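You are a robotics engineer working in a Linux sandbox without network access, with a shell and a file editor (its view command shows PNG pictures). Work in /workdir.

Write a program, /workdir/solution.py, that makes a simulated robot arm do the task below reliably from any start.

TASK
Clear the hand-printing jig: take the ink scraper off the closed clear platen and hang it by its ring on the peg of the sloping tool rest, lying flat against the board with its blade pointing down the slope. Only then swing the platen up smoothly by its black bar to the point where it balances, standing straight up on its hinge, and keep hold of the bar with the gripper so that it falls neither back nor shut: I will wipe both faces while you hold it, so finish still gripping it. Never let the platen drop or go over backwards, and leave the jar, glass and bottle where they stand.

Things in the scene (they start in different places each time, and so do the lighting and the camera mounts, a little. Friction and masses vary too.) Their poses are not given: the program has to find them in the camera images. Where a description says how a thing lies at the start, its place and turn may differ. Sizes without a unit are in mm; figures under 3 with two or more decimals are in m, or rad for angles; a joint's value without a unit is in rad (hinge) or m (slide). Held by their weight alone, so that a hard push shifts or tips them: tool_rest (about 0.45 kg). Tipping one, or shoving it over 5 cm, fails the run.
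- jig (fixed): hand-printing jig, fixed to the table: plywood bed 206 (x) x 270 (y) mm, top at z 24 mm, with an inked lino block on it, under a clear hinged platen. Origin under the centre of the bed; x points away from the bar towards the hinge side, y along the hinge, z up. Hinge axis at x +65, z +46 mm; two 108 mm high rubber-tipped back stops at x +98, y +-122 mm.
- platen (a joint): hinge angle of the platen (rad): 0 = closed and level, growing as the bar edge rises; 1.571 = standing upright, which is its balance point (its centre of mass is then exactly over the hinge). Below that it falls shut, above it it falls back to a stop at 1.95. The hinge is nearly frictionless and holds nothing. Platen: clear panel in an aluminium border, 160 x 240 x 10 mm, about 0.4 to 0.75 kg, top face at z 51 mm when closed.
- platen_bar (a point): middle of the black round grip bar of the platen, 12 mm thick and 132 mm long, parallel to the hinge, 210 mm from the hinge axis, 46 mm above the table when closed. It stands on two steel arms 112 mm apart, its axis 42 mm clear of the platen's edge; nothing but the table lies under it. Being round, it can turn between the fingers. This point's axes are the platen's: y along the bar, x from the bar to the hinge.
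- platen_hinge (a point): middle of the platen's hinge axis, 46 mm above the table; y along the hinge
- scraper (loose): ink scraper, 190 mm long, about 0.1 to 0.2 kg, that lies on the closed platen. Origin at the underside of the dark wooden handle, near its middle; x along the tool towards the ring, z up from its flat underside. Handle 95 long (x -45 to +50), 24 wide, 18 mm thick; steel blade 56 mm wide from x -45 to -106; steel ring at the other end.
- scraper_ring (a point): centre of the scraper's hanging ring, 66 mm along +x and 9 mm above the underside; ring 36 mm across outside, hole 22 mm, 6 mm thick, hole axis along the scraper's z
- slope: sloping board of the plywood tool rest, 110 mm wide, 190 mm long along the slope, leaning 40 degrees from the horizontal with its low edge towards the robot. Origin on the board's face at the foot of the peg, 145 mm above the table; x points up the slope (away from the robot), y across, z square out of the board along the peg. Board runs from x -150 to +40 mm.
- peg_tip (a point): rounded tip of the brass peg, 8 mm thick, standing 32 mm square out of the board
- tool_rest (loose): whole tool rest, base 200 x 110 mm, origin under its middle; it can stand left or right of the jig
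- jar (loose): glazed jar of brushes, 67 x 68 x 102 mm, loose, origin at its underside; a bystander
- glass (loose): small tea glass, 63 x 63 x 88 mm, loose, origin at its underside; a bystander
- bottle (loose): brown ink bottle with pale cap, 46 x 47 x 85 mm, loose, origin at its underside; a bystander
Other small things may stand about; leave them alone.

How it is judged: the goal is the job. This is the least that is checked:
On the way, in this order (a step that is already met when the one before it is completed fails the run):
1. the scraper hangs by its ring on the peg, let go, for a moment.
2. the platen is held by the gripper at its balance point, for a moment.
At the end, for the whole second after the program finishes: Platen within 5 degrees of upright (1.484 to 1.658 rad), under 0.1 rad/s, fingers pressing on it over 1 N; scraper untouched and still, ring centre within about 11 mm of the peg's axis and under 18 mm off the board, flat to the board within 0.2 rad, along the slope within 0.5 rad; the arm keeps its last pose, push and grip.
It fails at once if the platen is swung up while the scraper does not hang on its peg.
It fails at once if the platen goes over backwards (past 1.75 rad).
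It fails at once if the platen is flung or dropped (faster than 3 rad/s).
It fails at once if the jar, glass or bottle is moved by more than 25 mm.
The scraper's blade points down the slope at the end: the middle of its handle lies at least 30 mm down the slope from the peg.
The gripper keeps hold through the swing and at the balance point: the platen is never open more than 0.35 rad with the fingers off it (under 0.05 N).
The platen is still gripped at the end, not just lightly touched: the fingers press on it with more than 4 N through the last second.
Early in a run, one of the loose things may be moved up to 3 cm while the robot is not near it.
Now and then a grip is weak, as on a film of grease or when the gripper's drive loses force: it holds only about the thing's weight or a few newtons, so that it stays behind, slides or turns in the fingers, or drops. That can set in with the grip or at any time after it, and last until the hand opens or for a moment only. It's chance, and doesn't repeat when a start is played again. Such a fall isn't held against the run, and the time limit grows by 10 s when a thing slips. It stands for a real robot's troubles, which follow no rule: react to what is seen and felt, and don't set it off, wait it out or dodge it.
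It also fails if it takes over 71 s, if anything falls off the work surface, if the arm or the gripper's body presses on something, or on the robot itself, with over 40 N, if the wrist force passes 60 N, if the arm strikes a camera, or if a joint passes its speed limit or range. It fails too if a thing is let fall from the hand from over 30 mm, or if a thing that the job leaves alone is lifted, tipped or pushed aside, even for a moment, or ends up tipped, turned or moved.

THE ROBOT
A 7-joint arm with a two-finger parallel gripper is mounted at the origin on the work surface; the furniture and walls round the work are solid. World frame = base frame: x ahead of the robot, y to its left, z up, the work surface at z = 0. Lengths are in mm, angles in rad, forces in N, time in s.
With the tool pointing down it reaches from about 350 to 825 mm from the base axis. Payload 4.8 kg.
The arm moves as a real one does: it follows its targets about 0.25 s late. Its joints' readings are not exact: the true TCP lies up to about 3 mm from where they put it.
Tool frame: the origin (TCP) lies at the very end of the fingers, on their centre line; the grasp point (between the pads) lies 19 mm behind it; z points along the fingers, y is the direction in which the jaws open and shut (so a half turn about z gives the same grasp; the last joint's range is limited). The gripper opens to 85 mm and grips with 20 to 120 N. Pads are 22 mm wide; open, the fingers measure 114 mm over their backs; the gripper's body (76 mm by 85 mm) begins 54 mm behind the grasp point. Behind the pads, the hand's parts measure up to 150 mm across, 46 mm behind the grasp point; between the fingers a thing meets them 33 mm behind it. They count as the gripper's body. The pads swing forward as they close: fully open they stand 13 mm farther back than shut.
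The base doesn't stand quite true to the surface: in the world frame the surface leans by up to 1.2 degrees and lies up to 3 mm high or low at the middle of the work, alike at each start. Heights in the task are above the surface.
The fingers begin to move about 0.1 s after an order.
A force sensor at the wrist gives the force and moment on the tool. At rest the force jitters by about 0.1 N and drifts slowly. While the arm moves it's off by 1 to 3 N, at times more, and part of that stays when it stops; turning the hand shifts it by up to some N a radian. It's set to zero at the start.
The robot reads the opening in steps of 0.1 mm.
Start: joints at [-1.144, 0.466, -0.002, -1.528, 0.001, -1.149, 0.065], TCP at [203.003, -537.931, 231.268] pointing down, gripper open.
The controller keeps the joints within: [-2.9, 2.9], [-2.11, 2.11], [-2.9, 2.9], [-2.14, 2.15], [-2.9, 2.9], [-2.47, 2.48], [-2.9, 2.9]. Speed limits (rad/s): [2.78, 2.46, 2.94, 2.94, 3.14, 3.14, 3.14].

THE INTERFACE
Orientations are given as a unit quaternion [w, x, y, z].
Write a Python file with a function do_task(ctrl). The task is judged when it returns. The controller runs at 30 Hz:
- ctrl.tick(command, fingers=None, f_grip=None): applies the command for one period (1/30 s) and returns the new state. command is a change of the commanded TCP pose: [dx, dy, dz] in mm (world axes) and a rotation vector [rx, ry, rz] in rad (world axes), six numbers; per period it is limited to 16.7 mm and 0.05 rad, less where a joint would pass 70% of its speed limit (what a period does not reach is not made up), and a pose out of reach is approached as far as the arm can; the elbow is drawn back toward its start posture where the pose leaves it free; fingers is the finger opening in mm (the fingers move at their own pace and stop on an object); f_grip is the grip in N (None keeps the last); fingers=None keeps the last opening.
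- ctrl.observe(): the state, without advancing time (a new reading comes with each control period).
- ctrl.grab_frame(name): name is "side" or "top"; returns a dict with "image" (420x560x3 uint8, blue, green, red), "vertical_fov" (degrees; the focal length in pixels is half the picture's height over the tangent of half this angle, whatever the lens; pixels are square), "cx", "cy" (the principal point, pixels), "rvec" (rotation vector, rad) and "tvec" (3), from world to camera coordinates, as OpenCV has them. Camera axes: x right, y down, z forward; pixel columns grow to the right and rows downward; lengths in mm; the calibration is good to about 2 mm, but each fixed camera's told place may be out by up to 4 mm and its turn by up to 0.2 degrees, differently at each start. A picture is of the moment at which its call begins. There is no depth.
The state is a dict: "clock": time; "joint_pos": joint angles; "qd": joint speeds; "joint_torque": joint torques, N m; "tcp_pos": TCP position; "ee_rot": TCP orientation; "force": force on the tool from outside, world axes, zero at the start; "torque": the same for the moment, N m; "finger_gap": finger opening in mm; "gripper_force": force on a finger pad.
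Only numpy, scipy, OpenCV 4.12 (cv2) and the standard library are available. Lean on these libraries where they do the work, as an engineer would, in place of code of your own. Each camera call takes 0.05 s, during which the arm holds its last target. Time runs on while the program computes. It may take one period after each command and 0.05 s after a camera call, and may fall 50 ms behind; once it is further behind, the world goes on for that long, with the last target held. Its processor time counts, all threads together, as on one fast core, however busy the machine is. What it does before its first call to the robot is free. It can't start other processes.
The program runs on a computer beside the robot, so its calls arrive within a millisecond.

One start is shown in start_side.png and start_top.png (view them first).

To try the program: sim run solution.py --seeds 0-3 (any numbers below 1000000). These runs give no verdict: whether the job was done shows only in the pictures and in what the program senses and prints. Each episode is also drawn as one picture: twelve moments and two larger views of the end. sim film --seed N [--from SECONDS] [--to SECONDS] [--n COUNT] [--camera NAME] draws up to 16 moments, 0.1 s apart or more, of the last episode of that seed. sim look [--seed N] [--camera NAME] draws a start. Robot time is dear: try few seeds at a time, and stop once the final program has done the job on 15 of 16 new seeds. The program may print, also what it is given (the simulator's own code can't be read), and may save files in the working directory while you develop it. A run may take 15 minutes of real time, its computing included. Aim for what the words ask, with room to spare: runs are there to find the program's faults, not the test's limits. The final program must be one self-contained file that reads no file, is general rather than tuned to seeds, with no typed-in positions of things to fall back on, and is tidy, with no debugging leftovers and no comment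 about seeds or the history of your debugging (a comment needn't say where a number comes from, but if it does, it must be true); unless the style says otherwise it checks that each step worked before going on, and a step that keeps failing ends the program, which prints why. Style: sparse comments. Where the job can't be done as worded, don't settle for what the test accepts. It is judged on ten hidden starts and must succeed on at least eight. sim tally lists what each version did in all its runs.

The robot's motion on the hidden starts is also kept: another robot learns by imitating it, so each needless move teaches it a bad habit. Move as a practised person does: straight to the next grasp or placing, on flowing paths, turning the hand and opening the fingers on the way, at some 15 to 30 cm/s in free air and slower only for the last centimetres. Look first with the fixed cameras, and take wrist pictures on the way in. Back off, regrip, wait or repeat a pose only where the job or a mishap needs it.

View /workdir/start_side.png

View /workdir/start_top.png

```bash
cd /workdir; ls -la; sim --help; sim run --help; sim look --help; sim film --help; nproc; python3 -c "import numpy, scipy, cv2; print(numpy.__version__, scipy.__version__, cv2.__version__)"
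```

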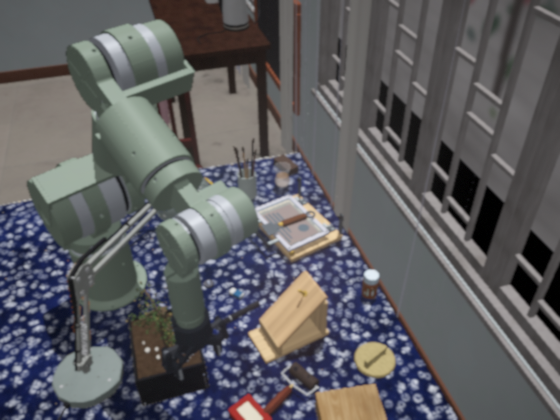

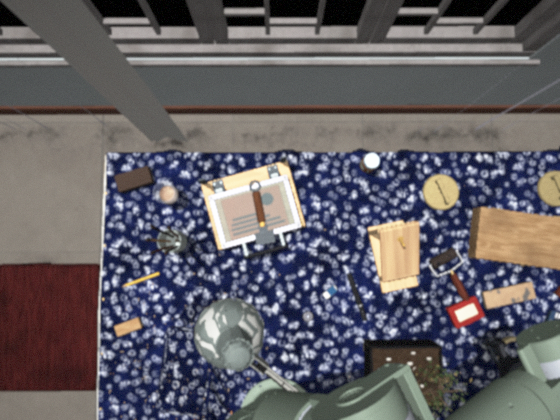

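```text
total 740
drwxr-xr-x  3 agent agent   4096 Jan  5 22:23 .
drwxr-xr-x 23 root  root    4096 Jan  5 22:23 ..
drwxr-xr-x  2 agent agent   4096 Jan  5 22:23 pics
-rw-r--r--  1 agent agent 314853 Jan  1  1970 start_side.png
-rw-r--r--  1 agent agent 426651 Jan  1  1970 start_top.png
usage: sim [-h] {run,look,film,tally} ...

positional arguments:
  {run,look,film,tally}

options:
  -h, --help            show this help message and exit
usage: sim run [-h] [--seeds SEEDS] [--film] program

positional arguments:
  program

options:
  -h, --help     show this help message and exit
  --seeds SEEDS
  --film
usage: sim look [-h] [--seed SEED] [--camera CAMERA]

options:
  -h, --help       show this help message and exit
  --seed SEED
  --camera CAMERA
usage: sim film [-h] [--seed SEED] [--from START] [--to STOP] [--n N]
                [--camera CAMERA]

options:
  -h, --help       show this help message and exit
  --seed SEED
  --from START
  --to STOP
  --n N
  --camera CAMERA
4
2.3.5 1.16.1 4.12.0
```

```bash
cd /workdir; mkdir -p data; cat > grab.py <<'E'
import numpy as np, pickle, time, os
def do_task(ctrl):
    s=ctrl.observe()
    fr={n:[ctrl.grab_frame(n) for _ in range(3)] for n in ("side","top")}
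    k=int(abs(fr['top'][0]['tvec'][0])*1000)
    pickle.dump((s,fr),open(f"data/g_{k}.pkl","wb"))
    print("KEY",k); print(s)
    for n in fr: print(n,{a:b for a,b in fr[n][0].items() if a!='image'})
E
time sim run grab.py --seeds 0-3; ls data pics; sim look --seed 4; sim look --seed 5 --camera top; ls pics
```

```text
seed 0: ran (1.6 s)
  peaks (forces smoothed over 0.04 s; joint_speed as a share of its limit): {'wrist_N': 0.04, 'joint_speed': 0.0}
  printed:
    KEY 31090
    {'clock': 0.0, 'joint_pos': array([-1.14361328e+00,  4.66215687e-01, -1.52776612e-03, -1.52819102e+00,
            8.60367849e-04, -1.14871035e+00,  6.46068166e-02]), 'qd': array([-0.0005969 , -0.00025174, -0.00058796, -0.00012153,  0.00011619,
            0.00091751,  0.0001694 ]), 'joint_torque': array([ 6.23948248e-01, -7.33302840e+01, -4.12458631e+00,  3.81974266e+01,
           -1.19626921e+00,  1.38902780e-02,  1.83556461e-02]), 'tcp_pos': array([ 202.86702697, -537.50316939,  230.59665806]), 'ee_rot': array([-4.33814406e-04,  8.22530186e-01, -5.68720943e-01, -6.28253296e-04]), 'force': array([0., 0., 0.]), 'torque': array([-0.00259733, -0.00168005, -0.0039068 ]), 'gripper_force': 0.0, 'finger_gap': 85.44500000000001}
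    side {'vertical_fov': 42.96152765769663, 'cx': 288.0751931357823, 'cy': 208.61082118742834, 'rvec': array([ 2.23410812, -0.36987098,  0.13321398]), 'tvec': array([-529.12007157,  223.63780015, 1661.36771571])}
    top {'vertical_fov': 46.00191568304536, 'cx': 276.47153414832, 'cy': 212.74792492308146, 'rvec': array([ 2.19861712, -2.18959504,  0.05851931]), 'tvec': array([  31.0903578 ,  586.43720299, 1460.21466851])}
seed 1: ran (1.6 s)
  peaks (forces smoothed over 0.04 s; joint_speed as a share of its limit): {'wrist_N': 0.04, 'joint_speed': 0.0}
  printed:
    KEY 23716
    {'clock': 0.0, 'joint_pos': array([-1.14360887e+00,  4.66219731e-01, -1.53392007e-03, -1.52819541e+00,
            8.61614393e-04, -1.14869868e+00,  6.45980945e-02]), 'qd': array([-5.03267449e-04, -1.39431349e-05,  6.33668269e-04,  4.32402809e-04,
            1.96566573e-04,  4.31480132e-04,  3.52848027e-04]), 'joint_torque': array([ 6.26624201e-01, -7.33103724e+01, -4.11501407e+00,  3.82211292e+01,
           -1.17853218e+00,  2.15377399e-02,  1.80438835e-02]), 'tcp_pos': array([ 202.86686883, -537.50410932,  230.59306545]), 'ee_rot': array([-4.32281682e-04,  8.22532211e-01, -5.68718015e-01, -6.27283266e-04]), 'force': array([0., 0., 0.]), 'torque': array([ 0.00385526, -0.00882067,  0.00260968]), 'gripper_force': 0.0, 'finger_gap': 85.44500000000001}
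    side {'vertical_fov': 42.96152765769663, 'cx': 288.0751931357823, 'cy': 208.61082118742834, 'rvec': array([ 2.26215813, -0.35029522,  0.13175735]), 'tvec': array([-537.42406254,  197.17117779, 1676.96270236])}
    top {'vertical_fov': 46.00191568304536, 'cx': 276.47153414832, 'cy': 212.74792492308146, 'rvec': array([ 2.18771261, -2.23019135,  0.03892231]), 'tvec': array([  23.71687866,  553.12345699, 1470.87012343])}
seed 2: ran (1.6 s)
  peaks (forces smoothed over 0.04 s; joint_speed as a share of its limit): {'wrist_N': 0.04, 'joint_speed': 0.0}
  printed:
    KEY 37728
    {'clock': 0.0, 'joint_pos': array([-1.14360293e+00,  4.66219882e-01, -1.53108198e-03, -1.52819143e+00,
            8.56813440e-04, -1.14869514e+00,  6.46010353e-02]), 'qd': array([ 0.00044256,  0.00024153,  0.00032606, -0.00058833,  0.00011752,
            0.00010477,  0.00015492]), 'joint_torque': array([ 6.23589035e-01, -7.33286490e+01, -4.14477358e+00,  3.81972094e+01,
           -1.19081421e+00,  1.52416521e-02, -3.18193278e-03]), 'tcp_pos': array([ 202.87166823, -537.50644282,  230.5945212 ]), 'ee_rot': array([-4.29053182e-04,  8.22534348e-01, -5.68714929e-01, -6.24924396e-04]), 'force': array([0., 0., 0.]), 'torque': array([ 0.00097094,  0.00506543, -0.00275882]), 'gripper_force': 0.0, 'finger_gap': 85.44500000000001}
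    side {'vertical_fov': 42.96152765769663, 'cx': 288.0751931357823, 'cy': 208.61082118742834, 'rvec': array([ 2.22922207, -0.35435099,  0.13180541]), 'tvec': array([-541.07228446,  247.55483019, 1670.41579826])}
    top {'vertical_fov': 46.00191568304536, 'cx': 276.47153414832, 'cy': 212.74792492308146, 'rvec': array([ 2.16124975, -2.22553265,  0.04977246]), 'tvec': array([  37.72899549,  568.87341842, 1486.58564289])}
seed 3: ran (1.6 s)
  peaks (forces smoothed over 0.04 s; joint_speed as a share of its limit): {'wrist_N': 0.04, 'joint_speed': 0.0}
  printed:
    KEY 29267
    {'clock': 0.0, 'joint_pos': array([-1.14360721e+00,  4.66219088e-01, -1.53548939e-03, -1.52819193e+00,
            8.67553471e-04, -1.14870100e+00,  6.46024268e-02]), 'qd': array([ 1.08323873e-04,  3.67903648e-04, -1.84027160e-04, -4.39246281e-04,
           -1.92693175e-04, -4.44146045e-04,  7.14181957e-05]), 'joint_torque': array([ 6.43804532e-01, -7.33201460e+01, -4.13437793e+00,  3.81790250e+01,
           -1.19133187e+00,  2.67988634e-02,  2.21995264e-02]), 'tcp_pos': array([ 202.86905236, -537.50396652,  230.59446473]), 'ee_rot': array([-4.33838321e-04,  8.22530361e-01, -5.68720693e-01, -6.25300897e-04]), 'force': array([0., 0., 0.]), 'torque': array([-0.00256585, -0.00356699, -0.00545455]), 'gripper_force': 0.0, 'finger_gap': 85.44500000000001}
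    side {'vertical_fov': 42.96152765769663, 'cx': 288.0751931357823, 'cy': 208.61082118742834, 'rvec': array([ 2.2479974 , -0.31880502,  0.16314523]), 'tvec': array([-547.61868798,  198.71749557, 1672.18826933])}
    top {'vertical_fov': 46.00191568304536, 'cx': 276.47153414832, 'cy': 212.74792492308146, 'rvec': array([ 2.18587346, -2.21393901,  0.03511674]), 'tvec': array([  29.26750038,  565.35500232, 1488.38278115])}
4 run
data:
g_23716.pkl
g_29267.pkl
g_31090.pkl
g_37728.pkl

pics:
picture: /workdir/pics/look_1.png
picture: /workdir/pics/look_2.png
look_1.png
look_2.png

real	0m6.854s
user	0m0.022s
sys	0m0.008s
```

```bash
cd /workdir; sim run grab.py --seeds 4-15 | grep -E "^seed|KEY" | paste - - > keys.txt; cat keys.txt; i=0; for k in 31090 23716 37728 29267; do mv data/g_$k.pkl data/s$i.pkl; i=$((i+1)); done; awk '{gsub(":","",$2); print "mv data/g_"$NF".pkl data/s"$2".pkl"}' keys.txt | sh; ls . data pics
cat > v.py <<'E'
import pickle,cv2,numpy as np
T=[];S=[]
for i in range(16):
    s,fr=pickle.load(open(f'data/s{i}.pkl','rb'))
    T.append(fr['top'][0]['image'][130:400,80:480]); S.append(fr['side'][0]['image'][120:420,130:430])
g=lambda L,n:np.vstack([np.hstack(L[i:i+n]) for i in range(0,len(L),n)])
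cv2.imwrite('pics/T.png',g(T,4));cv2.imwrite('pics/S.png',g(S,4))
E
python3 v.py
```

View /workdir/pics/T.png

View /workdir/pics/S.png

View /workdir/pics/look_1.png

```text
seed 4: ran (1.6 s)	    KEY 28814
seed 5: ran (1.6 s)	    KEY 28348
seed 6: ran (1.6 s)	    KEY 1111
seed 7: ran (1.6 s)	    KEY 4415
seed 8: ran (1.6 s)	    KEY 26457
seed 9: ran (1.6 s)	    KEY 31102
seed 10: ran (1.6 s)	    KEY 14863
seed 11: ran (1.6 s)	    KEY 17368
seed 12: ran (1.6 s)	    KEY 790
seed 13: ran (1.6 s)	    KEY 38744
seed 14: ran (1.6 s)	    KEY 38263
seed 15: ran (1.6 s)	    KEY 32558
.:
data
grab.py
keys.txt
pics
start_side.png
start_top.png

data:
s0.pkl
s1.pkl
s10.pkl
s11.pkl
s12.pkl
s13.pkl
s14.pkl
s15.pkl
s2.pkl
s3.pkl
s4.pkl
s5.pkl
s6.pkl
s7.pkl
s8.pkl
s9.pkl

pics:
look_1.png
look_2.png
```

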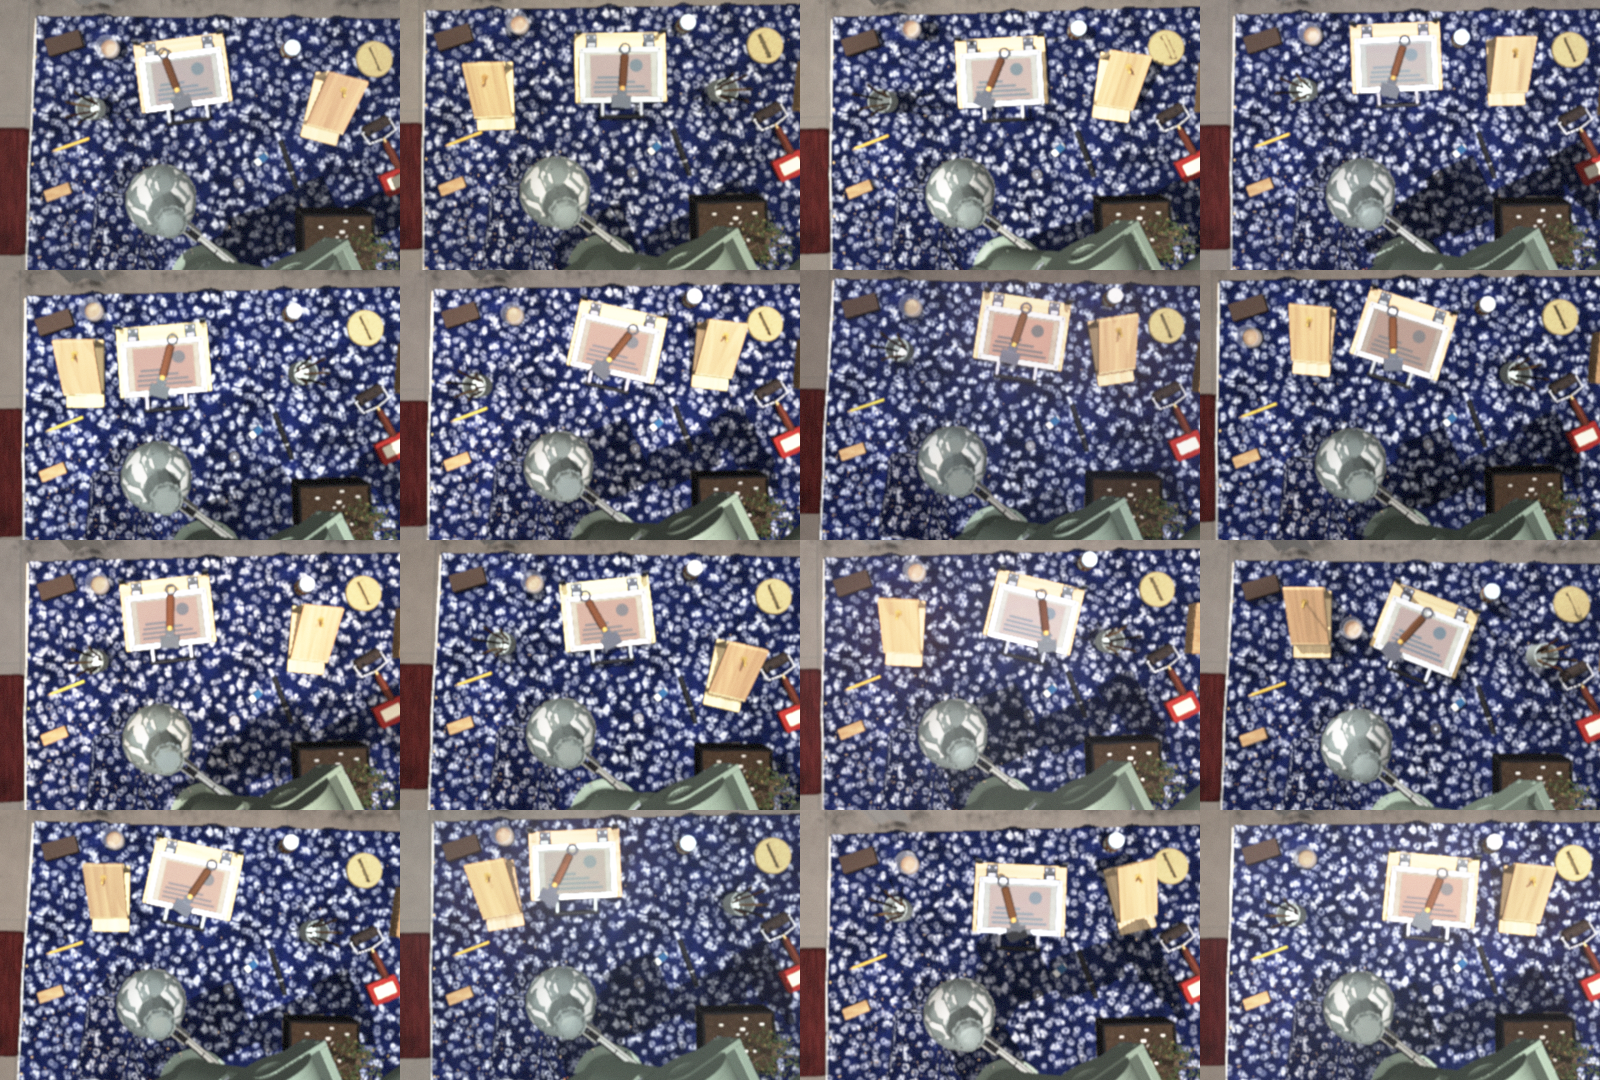

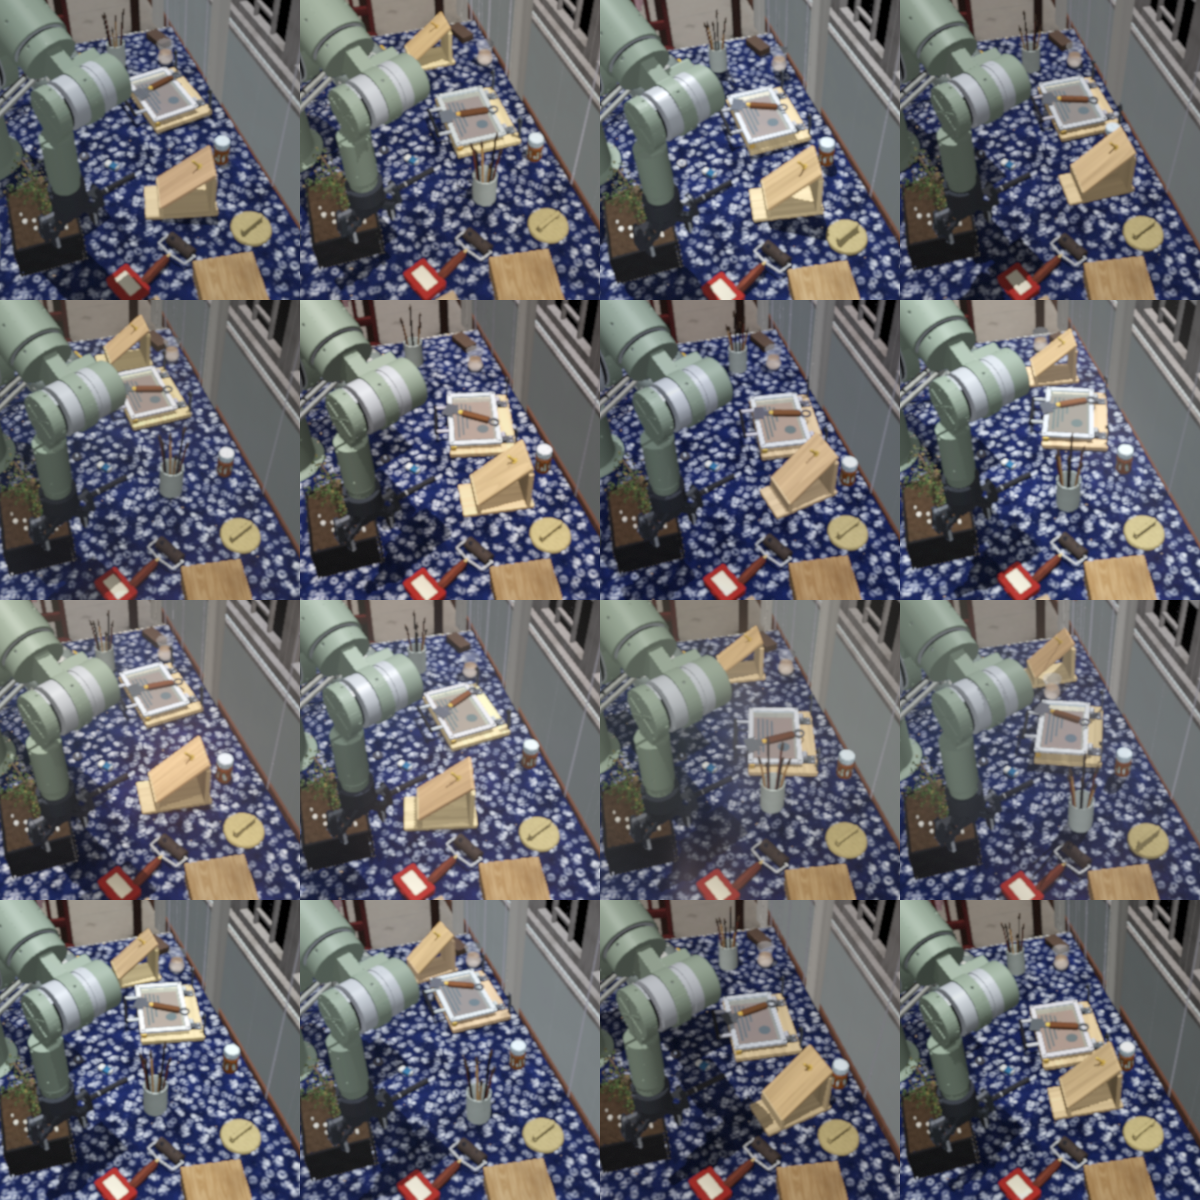

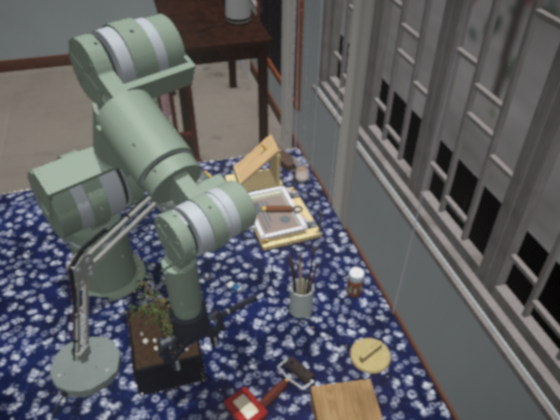

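```bash
cd /workdir; cat > v2.py <<'E'
import pickle,cv2,numpy as np
R=[]
for i,(a,b) in {0:((200,150),(250,170)),11:((120,160),(230,135)),14:((240,160),(235,205))}.items():
    s,fr=pickle.load(open(f'data/s{i}.pkl','rb'))
    t=np.mean([f['image'] for f in fr['top']],0).astype(np.uint8); d=np.mean([f['image'] for f in fr['side']],0).astype(np.uint8)
    print(np.std(fr['top'][0]['image'].astype(float)-fr['top'][1]['image'])/1.41)
    A=cv2.resize(t[a[1]:a[1]+130,a[0]:a[0]+260],None,fx=6,fy=6,interpolation=cv2.INTER_CUBIC)
    B=cv2.resize(d[b[1]:b[1]+180,b[0]:b[0]+140],None,fx=6,fy=6,interpolation=cv2.INTER_CUBIC)
    cv2.imwrite(f'pics/z{i}.png',A);R.append(B)
    for n in fr:
        Rm=cv2.Rodrigues(fr[n][0]['rvec'])[0]; print(n,-Rm.T@fr[n][0]['tvec'])
cv2.imwrite('pics/zs.png',np.hstack(R))
E
python3 v2.py
```

View /workdir/pics/z0.png

View /workdir/pics/z11.png

View /workdir/pics/z14.png

View /workdir/pics/zs.png

```text
2.328043636335962
side [  186.52406797 -1257.28027283  1214.32272902]
top [ 507.22276608   32.92952613 1489.54449192]
2.3711552578305324
side [  191.11457213 -1259.7850608   1217.12752423]
top [ 486.98021026   19.10061545 1483.99212173]
2.29018510488682
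side [  219.69098045 -1243.20237438  1217.91959951]
top [ 485.00894968   14.54519409 1483.84517212]
```

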